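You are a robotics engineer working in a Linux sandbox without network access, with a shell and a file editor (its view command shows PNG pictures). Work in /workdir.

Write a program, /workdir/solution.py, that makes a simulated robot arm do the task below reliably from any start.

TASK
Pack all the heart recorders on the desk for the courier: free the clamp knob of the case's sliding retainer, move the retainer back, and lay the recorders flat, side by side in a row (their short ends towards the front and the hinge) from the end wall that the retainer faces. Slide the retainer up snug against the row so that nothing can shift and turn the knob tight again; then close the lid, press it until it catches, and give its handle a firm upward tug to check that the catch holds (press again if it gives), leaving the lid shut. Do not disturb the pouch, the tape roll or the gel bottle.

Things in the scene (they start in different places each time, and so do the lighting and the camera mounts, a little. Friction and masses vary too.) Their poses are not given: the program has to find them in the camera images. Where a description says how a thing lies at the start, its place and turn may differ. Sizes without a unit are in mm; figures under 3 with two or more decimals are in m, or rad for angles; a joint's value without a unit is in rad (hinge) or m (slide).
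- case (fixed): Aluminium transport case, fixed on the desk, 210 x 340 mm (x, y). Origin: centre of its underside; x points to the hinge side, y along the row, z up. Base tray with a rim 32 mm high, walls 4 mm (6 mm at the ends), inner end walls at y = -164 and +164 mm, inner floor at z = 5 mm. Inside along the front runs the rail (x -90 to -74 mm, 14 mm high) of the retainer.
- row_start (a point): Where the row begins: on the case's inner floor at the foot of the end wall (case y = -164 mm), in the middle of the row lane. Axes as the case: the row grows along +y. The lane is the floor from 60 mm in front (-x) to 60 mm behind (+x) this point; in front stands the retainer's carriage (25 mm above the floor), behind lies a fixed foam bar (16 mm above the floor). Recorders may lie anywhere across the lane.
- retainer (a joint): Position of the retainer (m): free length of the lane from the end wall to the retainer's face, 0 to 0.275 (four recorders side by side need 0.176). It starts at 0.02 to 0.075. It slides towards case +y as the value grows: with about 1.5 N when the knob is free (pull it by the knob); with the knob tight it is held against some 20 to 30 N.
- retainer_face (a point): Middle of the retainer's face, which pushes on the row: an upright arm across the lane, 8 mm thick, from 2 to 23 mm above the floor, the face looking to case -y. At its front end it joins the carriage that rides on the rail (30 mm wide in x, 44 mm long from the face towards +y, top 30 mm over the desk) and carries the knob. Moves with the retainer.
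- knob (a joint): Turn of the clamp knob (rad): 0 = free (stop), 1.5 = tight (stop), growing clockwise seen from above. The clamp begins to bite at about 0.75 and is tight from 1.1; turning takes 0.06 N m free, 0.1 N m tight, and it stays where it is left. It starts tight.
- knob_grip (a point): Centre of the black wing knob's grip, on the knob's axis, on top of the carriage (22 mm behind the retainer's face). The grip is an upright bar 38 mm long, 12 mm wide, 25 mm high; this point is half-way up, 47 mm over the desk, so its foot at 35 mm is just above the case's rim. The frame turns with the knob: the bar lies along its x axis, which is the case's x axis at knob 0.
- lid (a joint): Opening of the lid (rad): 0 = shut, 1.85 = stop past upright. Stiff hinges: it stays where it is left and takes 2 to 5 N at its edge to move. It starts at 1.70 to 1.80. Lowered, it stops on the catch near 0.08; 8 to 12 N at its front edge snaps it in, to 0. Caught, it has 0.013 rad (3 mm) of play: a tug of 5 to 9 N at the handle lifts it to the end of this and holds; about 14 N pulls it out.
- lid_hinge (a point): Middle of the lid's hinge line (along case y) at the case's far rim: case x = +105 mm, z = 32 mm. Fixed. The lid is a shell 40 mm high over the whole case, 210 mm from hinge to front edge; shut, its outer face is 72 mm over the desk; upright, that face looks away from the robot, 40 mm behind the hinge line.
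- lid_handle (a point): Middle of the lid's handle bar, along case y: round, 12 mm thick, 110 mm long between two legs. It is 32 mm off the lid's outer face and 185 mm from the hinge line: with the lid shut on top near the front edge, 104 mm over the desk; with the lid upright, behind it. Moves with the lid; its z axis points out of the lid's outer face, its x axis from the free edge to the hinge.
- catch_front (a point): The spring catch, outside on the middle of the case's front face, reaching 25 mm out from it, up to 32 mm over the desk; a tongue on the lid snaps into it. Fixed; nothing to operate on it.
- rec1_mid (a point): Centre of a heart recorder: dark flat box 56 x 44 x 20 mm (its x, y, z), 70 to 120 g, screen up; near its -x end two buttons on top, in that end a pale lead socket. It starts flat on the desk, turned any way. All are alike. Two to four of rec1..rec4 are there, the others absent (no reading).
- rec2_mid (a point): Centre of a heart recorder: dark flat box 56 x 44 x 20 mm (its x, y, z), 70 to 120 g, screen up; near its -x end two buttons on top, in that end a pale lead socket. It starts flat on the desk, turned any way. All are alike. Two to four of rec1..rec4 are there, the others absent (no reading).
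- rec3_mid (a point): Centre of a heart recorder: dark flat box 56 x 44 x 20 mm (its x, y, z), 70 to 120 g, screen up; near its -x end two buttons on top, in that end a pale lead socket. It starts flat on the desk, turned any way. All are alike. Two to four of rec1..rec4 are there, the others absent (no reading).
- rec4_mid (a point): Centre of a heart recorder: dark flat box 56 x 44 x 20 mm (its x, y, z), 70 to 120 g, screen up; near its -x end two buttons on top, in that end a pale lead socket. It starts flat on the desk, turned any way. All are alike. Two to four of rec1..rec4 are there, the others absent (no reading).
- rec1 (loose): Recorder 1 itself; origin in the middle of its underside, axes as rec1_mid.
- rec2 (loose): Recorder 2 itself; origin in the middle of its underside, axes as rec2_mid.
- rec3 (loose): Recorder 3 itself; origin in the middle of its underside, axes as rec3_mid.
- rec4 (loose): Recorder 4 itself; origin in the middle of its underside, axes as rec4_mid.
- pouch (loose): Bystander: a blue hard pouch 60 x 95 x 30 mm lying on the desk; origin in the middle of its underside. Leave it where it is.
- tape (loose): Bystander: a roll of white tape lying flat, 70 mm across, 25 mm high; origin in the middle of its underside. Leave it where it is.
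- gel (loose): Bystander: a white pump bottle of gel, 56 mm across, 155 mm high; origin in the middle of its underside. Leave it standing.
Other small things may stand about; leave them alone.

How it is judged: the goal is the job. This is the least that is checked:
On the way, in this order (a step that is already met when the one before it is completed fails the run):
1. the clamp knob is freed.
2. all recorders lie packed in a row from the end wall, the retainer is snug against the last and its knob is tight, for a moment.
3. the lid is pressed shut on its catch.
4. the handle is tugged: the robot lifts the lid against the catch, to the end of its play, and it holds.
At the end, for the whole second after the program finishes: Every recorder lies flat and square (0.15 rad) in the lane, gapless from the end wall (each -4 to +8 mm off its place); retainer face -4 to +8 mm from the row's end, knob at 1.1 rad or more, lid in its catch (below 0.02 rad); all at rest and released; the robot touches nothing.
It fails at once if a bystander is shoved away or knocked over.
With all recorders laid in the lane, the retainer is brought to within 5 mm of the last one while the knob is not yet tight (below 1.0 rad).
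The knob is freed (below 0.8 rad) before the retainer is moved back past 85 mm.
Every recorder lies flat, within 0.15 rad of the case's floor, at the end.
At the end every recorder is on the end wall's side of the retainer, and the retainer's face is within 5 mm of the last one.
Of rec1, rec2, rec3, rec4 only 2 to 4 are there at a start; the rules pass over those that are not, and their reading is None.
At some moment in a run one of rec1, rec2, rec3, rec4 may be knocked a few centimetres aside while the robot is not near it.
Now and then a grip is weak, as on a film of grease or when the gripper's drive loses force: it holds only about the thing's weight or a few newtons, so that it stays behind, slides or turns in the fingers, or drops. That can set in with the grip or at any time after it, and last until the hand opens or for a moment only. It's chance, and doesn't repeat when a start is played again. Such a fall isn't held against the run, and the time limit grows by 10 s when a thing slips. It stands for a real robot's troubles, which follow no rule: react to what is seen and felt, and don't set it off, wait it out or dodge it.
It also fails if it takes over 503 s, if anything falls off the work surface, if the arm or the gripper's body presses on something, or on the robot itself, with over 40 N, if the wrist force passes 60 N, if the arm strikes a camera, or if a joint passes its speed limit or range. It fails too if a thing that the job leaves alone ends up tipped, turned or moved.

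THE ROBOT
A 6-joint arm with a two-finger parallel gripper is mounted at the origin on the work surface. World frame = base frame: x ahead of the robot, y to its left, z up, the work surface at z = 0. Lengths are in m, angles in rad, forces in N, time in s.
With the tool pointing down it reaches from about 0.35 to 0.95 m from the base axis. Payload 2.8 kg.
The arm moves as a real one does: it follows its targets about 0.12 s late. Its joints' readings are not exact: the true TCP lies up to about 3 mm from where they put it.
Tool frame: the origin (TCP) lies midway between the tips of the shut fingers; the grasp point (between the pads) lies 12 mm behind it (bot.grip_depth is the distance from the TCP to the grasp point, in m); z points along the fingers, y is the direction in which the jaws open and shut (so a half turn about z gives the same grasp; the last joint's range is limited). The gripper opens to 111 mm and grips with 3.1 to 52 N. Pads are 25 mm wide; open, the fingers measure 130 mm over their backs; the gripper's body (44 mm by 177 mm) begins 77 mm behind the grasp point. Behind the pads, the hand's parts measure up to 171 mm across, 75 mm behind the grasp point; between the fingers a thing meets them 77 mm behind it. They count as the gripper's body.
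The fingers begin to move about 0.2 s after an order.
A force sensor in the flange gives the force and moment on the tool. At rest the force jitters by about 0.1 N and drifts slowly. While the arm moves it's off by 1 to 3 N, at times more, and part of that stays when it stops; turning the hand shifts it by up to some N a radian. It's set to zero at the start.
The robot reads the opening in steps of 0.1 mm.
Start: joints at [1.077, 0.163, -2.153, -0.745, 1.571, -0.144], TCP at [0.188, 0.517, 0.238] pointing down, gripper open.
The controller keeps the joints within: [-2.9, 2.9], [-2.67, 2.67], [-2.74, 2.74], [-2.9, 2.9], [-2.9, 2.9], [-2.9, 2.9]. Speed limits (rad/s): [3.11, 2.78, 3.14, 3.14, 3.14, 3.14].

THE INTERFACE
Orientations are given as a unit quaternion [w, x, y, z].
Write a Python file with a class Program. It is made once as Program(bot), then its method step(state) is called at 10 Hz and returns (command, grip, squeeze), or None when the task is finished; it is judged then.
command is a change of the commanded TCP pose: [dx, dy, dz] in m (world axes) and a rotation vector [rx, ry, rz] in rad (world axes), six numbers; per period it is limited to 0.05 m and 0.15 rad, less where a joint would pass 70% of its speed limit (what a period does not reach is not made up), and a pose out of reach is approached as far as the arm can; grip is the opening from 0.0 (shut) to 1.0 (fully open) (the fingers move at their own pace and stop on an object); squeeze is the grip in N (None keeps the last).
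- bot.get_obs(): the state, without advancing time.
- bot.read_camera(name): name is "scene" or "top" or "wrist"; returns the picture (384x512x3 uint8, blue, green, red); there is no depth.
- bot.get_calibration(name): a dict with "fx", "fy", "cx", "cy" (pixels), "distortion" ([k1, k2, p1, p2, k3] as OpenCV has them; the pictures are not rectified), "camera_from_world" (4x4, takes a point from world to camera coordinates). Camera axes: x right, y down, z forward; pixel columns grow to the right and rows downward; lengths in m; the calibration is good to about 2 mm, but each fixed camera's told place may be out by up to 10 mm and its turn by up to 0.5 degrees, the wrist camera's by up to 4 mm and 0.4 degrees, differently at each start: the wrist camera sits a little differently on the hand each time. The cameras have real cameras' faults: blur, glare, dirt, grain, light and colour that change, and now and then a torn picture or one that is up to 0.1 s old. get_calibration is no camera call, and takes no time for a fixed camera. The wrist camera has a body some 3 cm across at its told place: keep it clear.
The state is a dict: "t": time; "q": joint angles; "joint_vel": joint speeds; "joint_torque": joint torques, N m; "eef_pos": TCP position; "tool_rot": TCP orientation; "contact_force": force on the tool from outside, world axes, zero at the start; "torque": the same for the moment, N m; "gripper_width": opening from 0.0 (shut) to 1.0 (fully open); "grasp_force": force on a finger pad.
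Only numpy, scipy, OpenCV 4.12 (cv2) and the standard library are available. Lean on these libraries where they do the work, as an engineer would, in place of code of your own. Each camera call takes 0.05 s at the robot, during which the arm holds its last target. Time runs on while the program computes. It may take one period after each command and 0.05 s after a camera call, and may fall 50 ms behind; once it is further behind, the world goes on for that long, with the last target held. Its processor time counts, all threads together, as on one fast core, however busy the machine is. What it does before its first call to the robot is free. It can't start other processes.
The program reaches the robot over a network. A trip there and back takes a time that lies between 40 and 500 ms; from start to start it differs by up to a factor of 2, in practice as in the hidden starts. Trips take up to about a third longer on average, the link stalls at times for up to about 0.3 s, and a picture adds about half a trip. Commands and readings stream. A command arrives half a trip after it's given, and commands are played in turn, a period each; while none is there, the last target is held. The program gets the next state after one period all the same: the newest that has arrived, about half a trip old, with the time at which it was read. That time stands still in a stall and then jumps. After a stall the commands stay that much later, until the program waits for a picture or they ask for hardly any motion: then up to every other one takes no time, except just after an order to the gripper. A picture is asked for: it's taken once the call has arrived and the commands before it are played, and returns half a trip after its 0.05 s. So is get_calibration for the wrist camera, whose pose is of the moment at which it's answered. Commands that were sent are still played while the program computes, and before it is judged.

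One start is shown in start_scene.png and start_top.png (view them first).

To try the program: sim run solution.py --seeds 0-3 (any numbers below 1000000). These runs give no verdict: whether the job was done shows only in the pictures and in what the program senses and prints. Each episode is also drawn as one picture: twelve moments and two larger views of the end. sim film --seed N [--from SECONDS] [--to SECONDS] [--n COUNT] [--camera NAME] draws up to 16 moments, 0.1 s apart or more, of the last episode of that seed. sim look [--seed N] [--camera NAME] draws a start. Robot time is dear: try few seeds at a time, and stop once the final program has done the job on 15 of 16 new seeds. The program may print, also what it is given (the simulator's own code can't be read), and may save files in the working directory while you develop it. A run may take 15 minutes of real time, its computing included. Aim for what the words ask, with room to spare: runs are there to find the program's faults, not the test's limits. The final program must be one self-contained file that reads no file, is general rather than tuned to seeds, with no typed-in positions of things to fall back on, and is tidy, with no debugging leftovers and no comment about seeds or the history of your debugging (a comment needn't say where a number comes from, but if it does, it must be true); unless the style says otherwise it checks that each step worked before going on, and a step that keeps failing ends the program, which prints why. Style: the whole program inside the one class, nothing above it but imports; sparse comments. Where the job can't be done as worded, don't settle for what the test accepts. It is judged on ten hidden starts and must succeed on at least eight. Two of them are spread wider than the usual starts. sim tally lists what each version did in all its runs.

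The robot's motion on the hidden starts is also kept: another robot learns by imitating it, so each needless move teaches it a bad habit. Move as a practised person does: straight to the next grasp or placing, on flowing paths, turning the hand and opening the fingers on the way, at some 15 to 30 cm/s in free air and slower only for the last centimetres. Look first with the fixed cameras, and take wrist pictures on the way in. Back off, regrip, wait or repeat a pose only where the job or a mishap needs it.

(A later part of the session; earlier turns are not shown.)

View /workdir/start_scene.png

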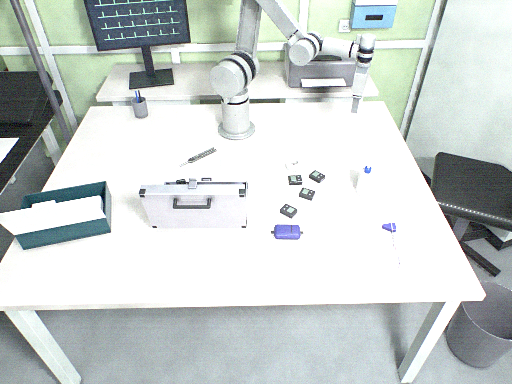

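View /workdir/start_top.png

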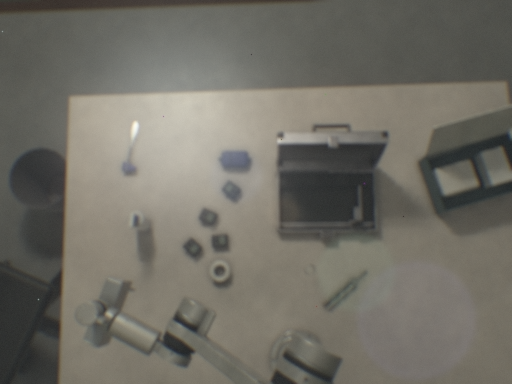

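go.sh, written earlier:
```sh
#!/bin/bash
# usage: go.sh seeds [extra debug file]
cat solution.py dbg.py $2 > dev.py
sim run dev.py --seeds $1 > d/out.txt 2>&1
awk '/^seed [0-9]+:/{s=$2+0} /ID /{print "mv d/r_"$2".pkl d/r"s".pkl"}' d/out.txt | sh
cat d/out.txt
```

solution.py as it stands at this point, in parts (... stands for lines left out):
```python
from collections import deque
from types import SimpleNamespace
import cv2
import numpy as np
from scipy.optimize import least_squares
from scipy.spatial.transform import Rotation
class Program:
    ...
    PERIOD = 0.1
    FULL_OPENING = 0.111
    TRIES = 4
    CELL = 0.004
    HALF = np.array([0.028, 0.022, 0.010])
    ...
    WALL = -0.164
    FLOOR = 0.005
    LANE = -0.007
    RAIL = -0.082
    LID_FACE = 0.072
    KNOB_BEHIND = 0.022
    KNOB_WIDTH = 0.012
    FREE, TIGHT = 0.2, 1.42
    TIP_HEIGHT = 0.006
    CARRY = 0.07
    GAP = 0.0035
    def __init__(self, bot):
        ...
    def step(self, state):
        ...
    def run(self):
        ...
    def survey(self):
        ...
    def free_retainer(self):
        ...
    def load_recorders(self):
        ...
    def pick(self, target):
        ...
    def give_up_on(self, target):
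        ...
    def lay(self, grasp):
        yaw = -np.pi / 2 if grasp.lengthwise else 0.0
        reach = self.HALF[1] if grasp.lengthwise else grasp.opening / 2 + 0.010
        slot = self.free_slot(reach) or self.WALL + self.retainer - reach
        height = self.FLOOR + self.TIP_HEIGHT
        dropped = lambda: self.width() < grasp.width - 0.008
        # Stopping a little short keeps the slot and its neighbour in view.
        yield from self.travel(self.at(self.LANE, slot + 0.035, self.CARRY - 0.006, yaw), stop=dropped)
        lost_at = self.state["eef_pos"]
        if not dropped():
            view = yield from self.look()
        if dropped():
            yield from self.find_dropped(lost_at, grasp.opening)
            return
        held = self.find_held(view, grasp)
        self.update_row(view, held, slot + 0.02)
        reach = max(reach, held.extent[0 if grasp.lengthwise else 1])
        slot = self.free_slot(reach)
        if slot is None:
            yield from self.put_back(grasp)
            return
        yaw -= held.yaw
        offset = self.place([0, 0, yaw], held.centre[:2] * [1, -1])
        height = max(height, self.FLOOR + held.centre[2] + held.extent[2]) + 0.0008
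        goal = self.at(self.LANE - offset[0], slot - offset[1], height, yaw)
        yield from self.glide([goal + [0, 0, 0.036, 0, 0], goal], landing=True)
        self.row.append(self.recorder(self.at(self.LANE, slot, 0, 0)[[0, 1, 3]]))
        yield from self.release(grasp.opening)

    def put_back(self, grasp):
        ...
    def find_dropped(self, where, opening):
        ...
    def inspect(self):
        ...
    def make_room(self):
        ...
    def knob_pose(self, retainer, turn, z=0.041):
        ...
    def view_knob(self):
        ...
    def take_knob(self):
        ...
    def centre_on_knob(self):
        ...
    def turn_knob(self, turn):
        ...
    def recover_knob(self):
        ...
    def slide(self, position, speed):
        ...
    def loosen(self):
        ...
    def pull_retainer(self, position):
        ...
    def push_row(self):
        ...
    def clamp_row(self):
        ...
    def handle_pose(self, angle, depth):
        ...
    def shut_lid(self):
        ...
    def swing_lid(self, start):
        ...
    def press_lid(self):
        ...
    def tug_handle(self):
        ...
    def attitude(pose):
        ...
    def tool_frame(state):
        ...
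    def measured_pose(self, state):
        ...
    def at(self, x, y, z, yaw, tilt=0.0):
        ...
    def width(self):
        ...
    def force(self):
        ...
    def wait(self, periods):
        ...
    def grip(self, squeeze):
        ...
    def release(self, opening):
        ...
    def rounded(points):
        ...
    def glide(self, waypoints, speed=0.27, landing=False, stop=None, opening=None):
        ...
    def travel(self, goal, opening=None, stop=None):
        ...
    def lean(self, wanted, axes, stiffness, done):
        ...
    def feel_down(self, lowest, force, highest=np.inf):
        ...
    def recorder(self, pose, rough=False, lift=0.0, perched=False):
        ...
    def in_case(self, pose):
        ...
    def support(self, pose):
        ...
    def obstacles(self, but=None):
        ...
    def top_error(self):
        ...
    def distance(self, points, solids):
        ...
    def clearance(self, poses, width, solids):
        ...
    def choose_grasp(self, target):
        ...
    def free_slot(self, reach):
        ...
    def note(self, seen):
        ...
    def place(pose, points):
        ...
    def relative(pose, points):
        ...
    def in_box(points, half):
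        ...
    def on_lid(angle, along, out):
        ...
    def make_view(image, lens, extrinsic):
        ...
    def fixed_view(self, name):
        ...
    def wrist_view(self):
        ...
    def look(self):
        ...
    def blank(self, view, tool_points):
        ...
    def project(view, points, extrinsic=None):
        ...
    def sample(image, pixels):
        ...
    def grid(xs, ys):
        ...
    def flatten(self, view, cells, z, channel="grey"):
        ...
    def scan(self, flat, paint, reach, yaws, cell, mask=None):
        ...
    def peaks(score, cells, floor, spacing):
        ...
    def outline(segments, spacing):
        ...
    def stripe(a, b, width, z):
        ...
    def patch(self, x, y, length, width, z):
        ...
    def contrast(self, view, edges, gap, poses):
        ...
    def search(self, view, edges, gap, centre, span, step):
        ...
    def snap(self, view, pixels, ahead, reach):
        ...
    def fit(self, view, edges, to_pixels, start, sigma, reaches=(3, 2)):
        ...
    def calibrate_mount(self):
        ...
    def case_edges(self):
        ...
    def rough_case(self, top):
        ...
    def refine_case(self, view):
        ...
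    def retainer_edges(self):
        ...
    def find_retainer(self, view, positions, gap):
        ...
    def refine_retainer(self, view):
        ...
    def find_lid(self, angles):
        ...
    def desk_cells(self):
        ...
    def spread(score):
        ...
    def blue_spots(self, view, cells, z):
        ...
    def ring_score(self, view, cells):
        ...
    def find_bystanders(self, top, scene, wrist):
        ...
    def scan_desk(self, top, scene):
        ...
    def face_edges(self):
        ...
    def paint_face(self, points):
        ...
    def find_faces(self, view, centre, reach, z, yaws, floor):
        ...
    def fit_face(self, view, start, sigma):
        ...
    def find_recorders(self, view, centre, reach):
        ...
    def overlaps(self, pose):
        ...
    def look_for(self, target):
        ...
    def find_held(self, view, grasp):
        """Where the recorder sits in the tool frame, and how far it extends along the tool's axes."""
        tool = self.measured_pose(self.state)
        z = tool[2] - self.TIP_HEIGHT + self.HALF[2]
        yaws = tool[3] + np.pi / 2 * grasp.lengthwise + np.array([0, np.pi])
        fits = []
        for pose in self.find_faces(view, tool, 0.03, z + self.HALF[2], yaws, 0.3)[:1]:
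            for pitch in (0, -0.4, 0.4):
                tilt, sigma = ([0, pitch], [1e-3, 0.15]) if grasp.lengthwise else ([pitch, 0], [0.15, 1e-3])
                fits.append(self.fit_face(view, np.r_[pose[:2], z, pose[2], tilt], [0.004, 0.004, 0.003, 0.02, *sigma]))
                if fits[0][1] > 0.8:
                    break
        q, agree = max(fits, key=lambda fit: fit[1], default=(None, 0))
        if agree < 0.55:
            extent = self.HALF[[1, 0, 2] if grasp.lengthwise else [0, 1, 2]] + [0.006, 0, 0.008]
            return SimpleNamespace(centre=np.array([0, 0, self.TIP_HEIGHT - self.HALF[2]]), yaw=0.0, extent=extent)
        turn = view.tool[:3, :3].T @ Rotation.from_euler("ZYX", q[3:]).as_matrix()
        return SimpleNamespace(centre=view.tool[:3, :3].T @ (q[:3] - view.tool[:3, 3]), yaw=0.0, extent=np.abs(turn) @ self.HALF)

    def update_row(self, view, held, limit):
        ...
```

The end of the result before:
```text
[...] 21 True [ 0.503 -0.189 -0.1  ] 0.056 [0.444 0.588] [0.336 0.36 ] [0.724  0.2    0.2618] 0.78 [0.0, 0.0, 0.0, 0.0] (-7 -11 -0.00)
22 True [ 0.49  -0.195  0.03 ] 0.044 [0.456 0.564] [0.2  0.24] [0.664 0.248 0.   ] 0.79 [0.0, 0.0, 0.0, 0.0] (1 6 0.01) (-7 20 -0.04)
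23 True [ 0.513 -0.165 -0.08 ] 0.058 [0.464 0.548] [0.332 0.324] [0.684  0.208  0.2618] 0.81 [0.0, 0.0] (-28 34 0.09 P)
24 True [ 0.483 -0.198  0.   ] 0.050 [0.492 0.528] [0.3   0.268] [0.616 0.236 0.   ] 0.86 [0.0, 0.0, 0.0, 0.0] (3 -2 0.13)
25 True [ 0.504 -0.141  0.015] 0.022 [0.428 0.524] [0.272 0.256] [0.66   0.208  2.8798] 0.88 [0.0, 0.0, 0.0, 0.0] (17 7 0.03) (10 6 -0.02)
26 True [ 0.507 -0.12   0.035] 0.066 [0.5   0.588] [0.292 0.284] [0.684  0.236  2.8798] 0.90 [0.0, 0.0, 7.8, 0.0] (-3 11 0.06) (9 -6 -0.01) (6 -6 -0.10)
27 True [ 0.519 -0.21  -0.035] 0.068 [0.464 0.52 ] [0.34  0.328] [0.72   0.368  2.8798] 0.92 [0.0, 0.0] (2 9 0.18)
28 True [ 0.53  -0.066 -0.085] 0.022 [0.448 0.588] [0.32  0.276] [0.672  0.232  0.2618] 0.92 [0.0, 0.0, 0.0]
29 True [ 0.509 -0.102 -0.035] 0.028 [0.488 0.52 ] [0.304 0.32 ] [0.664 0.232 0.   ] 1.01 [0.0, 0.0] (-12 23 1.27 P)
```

```bash
cd /workdir; python3 - <<'E'
s=open('solution.py').read()
s=s.replace("        yaw -= held.yaw\n","").replace(" yaw=0.0, extent"," extent")
open('solution.py','w').write(s)
E
./go.sh 4-5
```

```text
seed 4: ran (155.82 s, 7.22 s of it while the program computed)
  peaks (forces smoothed over 0.04 s; joint_speed as a share of its limit): {'wrist_N': 22.49, 'joint_speed': 0.44}
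  printed:
    2.4 lag 7 case [ 0.53  -0.057 -0.115] ret 0.056 gel [0.392 0.564] n 3
    7.2 case True [ 0.5394 -0.0518 -0.0963]
    7.2 ret True 0.0560 -> 0.0532
    The knob did not follow the hand; taking it again.
    12.4 ret True 0.0532 -> 0.0530
    18.1 slid to 0.1944 aim 0.1925 w 0.0120 [  4.1116  -3.569  -10.7983]
    22.0 recs D[-0.1079  0.2492  5.9684]
    27.1 held [ 0.0032  0.0008 -0.0032] [0.0221 0.0281 0.0102]  clr 0.040
    27.2 recs
    33.0 recs D[-0.0454  0.3661  1.8789]
    38.8 held [-0.0019  0.0009 -0.0046] [0.0221 0.028  0.0101]  clr 0.063
    39.0 recs C[-0.0034 -0.1364  0.0029]
    44.5 recs D[-0.1427  0.4931  0.7292]
    50.4 held [ 0.0011  0.0008 -0.0044] [0.0221 0.0281 0.0101]  clr 0.051
    50.6 recs C[-0.0045 -0.1362  0.009 ] C[-0.0045 -0.0864  0.0038]
    54.8 case True [ 0.5365 -0.0507 -0.0869]
    54.8 ret True 0.1944 -> 0.1968
    55.3 recs C[-0.0038 -0.1363  0.0122] C[-0.0037 -0.0866  0.0093] C[-0.0038 -0.0367  0.0012]
    60.9 slid to 0.1340 aim 0.1285 w 0.0120 [-9.9301  4.4503 -3.3624]
    The retainer did not come snug against the row.
    63.0 case True [ 0.5391 -0.0502 -0.0895]
    63.0 ret True 0.1340 -> 0.1360
    66.0 slid to 0.1581 aim 0.1560 w 0.0120 [-6.1112 -0.3903 -7.6309]
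    68.1 case True [ 0.5372 -0.0514 -0.0917]
    68.1 ret True 0.1581 -> 0.1611
    68.4 recs C[-0.0037 -0.0943  0.0051] C[-0.0039 -0.1384  0.0089] C[-0.0039 -0.0502  0.0022]
    73.3 slid to 0.1306 aim 0.1285 w 0.0120 [ 4.4303  3.3803 -3.5103]
    The retainer did not come snug against the row.
    75.6 case True [ 0.5383 -0.0501 -0.0891]
    75.6 ret True 0.1306 -> 0.1323
    78.8 slid to 0.1546 aim 0.1523 w 0.0120 [ 1.0604 -1.5436  5.8693]
    80.8 case True [ 0.5392 -0.0516 -0.0916]
    80.8 ret True 0.1546 -> 0.1575
    81.2 recs C[-0.0039 -0.0543  0.0029] C[-0.0038 -0.0985  0.006 ] C[-0.0039 -0.1428  0.008 ]
    86.1 slid to 0.1346 aim 0.1285 w 0.0120 [-2.8724  1.316   7.5952]
    The retainer did not come snug against the row.
    88.1 case True [ 0.5393 -0.0505 -0.0898]
    88.1 ret True 0.1346 -> 0.1365
    91.3 slid to 0.1578 aim 0.1565 w 0.0120 [ 3.613  -1.8859  4.8112]
    93.3 case True [ 0.5387 -0.0518 -0.0923]
    93.3 ret True 0.1578 -> 0.1613
    93.8 recs C[-0.0037 -0.0986  0.0054] C[-0.0038 -0.0544  0.0025] C[-0.0039 -0.1428  0.0094]
    98.5 slid to 0.1350 aim 0.1285 w 0.0120 [-4.056   1.6321  7.3599]
    The retainer did not come snug against the row.
    100.6 case True [ 0.5393 -0.0505 -0.0897]
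    100.6 ret True 0.1350 -> 0.1366
    103.6 slid to 0.1591 aim 0.1566 w 0.0120 [ 7.8064 -2.0124 -4.264 ]
    105.8 case True [ 0.5388 -0.0517 -0.0919]
    105.8 ret True 0.1591 -> 0.1620
    106.1 recs C[-0.0038 -0.0985  0.0069] C[-0.0039 -0.0543  0.0034] C[-0.0039 -0.1427  0.0101]
    111.1 slid to 0.1312 aim 0.1285 w 0.0120 [0.7368 1.5774 4.8378]
    The retainer did not come snug against the row.
    113.2 case True [ 0.5389 -0.0511 -0.0912]
    113.2 ret True 0.1312 -> 0.1326
    116.3 slid to 0.1549 aim 0.1526 w 0.0120 [-1.3135 -1.775   5.3496]
    118.3 case True [ 0.539  -0.0518 -0.0917]
    118.3 ret True 0.1549 -> 0.1571
    118.7 recs C[-0.0039 -0.0543  0.0037] C[-0.0038 -0.0985  0.0034] C[-0.004  -0.1428  0.0074]
    123.5 slid to 0.1318 aim 0.1285 w 0.0120 [-1.5648  0.3741  7.0813]
    The retainer did not come snug against the row.
    125.6 case True [ 0.5391 -0.0499 -0.0888]
    125.6 ret True 0.1318 -> 0.1335
    128.6 slid to 0.1542 aim 0.1535 w 0.0120 [ 0.8764 -0.7093  4.8593]
    130.7 case True [ 0.5391 -0.052  -0.0922]
    130.7 ret True 0.1542 -> 0.1586
    131.2 recs C[-0.0039 -0.0543  0.0043] C[-0.0038 -0.0986  0.0047] C[-0.0039 -0.1428  0.0096]
    136.1 slid to 0.1350 aim 0.1285 w 0.0120 [-3.5434  1.4637  8.9084]
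    The retainer did not come snug against the row.
    138.1 case True [ 0.5395 -0.0504 -0.0896]
    138.1 ret True 0.1350 -> 0.1366
    141.2 slid to 0.1587 aim 0.1566 w 0.0120 [ 6.2449 -2.6593  2.202 ]
    143.3 case True [ 0.5386 -0.0518 -0.0921]
    143.3 ret True 0.1587 -> 0.1617
    143.7 recs C[-0.0038 -0.0985  0.0069] C[-0.0039 -0.0542  0.0012] C[-0.0039 -0.1426  0.0081]
    148.5 slid to 0.1336 aim 0.1285 w 0.0120 [-3.5255  1.2867  8.0242]
    The retainer did not come snug against the row.
    150.6 case True [ 0.5391 -0.0504 -0.0897]
    150.6 ret True 0.1336 -> 0.1352
    153.7 slid to 0.1576 aim 0.1552 w 0.0120 [ 6.6511 -1.9758 -4.0794]
    Stopped: the recorders could not be brought into a clamped row
    ID 12814
seed 5: ran (79.81 s, 2.58 s of it while the program computed)
  peaks (forces smoothed over 0.04 s; joint_speed as a share of its limit): {'wrist_N': 21.23, 'joint_speed': 0.42}
  printed:
    2.4 lag 6 case [ 0.526 -0.081 -0.065] ret 0.022 gel [0.428 0.528] n 3
    7.3 case True [ 0.5307 -0.0811 -0.0554]
    7.3 ret True 0.0220 -> 0.0218
    13.4 slid to 0.1905 aim 0.1925 w 0.0120 [-10.0332   2.6227   5.8341]
    16.8 recs D[-0.1561  0.3457  5.5566] D[-0.1421  0.443   3.5343]
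    23.0 held [-0.0024 -0.001   0.0018] [0.0225 0.0282 0.0106]  clr 0.023
    23.1 recs
    28.7 recs D[0.09   0.4028 4.569 ]
    34.6 held [-0.0015 -0.001   0.0025] [0.0226 0.0281 0.011 ]  clr 0.023
    34.8 recs C[-0.0085 -0.1387  3.1404] C[ 0.0339 -0.1417  3.097 ]P0.022
    38.1 recs C[-0.0074 -0.141   3.145 ]
    39.1 recs C[-0.0078 -0.1401  3.1424]
    42.9 recs D[-0.1423  0.4455  3.5353]
    48.5 held [ 0.0016 -0.0012 -0.0025] [0.0221 0.0281 0.0102]  clr 0.056
    48.8 recs C[-0.0101 -0.1365  3.1316] C[-0.0088 -0.09    3.141 ]
    53.0 case True [ 0.5281 -0.0838 -0.0478]
    53.0 ret True 0.1905 -> 0.1951
    53.3 recs C[-0.0074 -0.0363  3.1304] C[-0.0099 -0.1319  3.1226] C[-0.0085 -0.0849  3.1281]
    58.9 slid to 0.1338 aim 0.1285 w 0.0120 [-10.3079  12.774    2.9787]
    64.7 lid 1.742
    78.3 lid 0.031
    Done: recorders packed and clamped, lid caught and tugged.
    ID 12815
seed 4 drawn, picture: /workdir/pics/film_34_4.png
seed 5 drawn, picture: /workdir/pics/film_34_5.png
2 run
```

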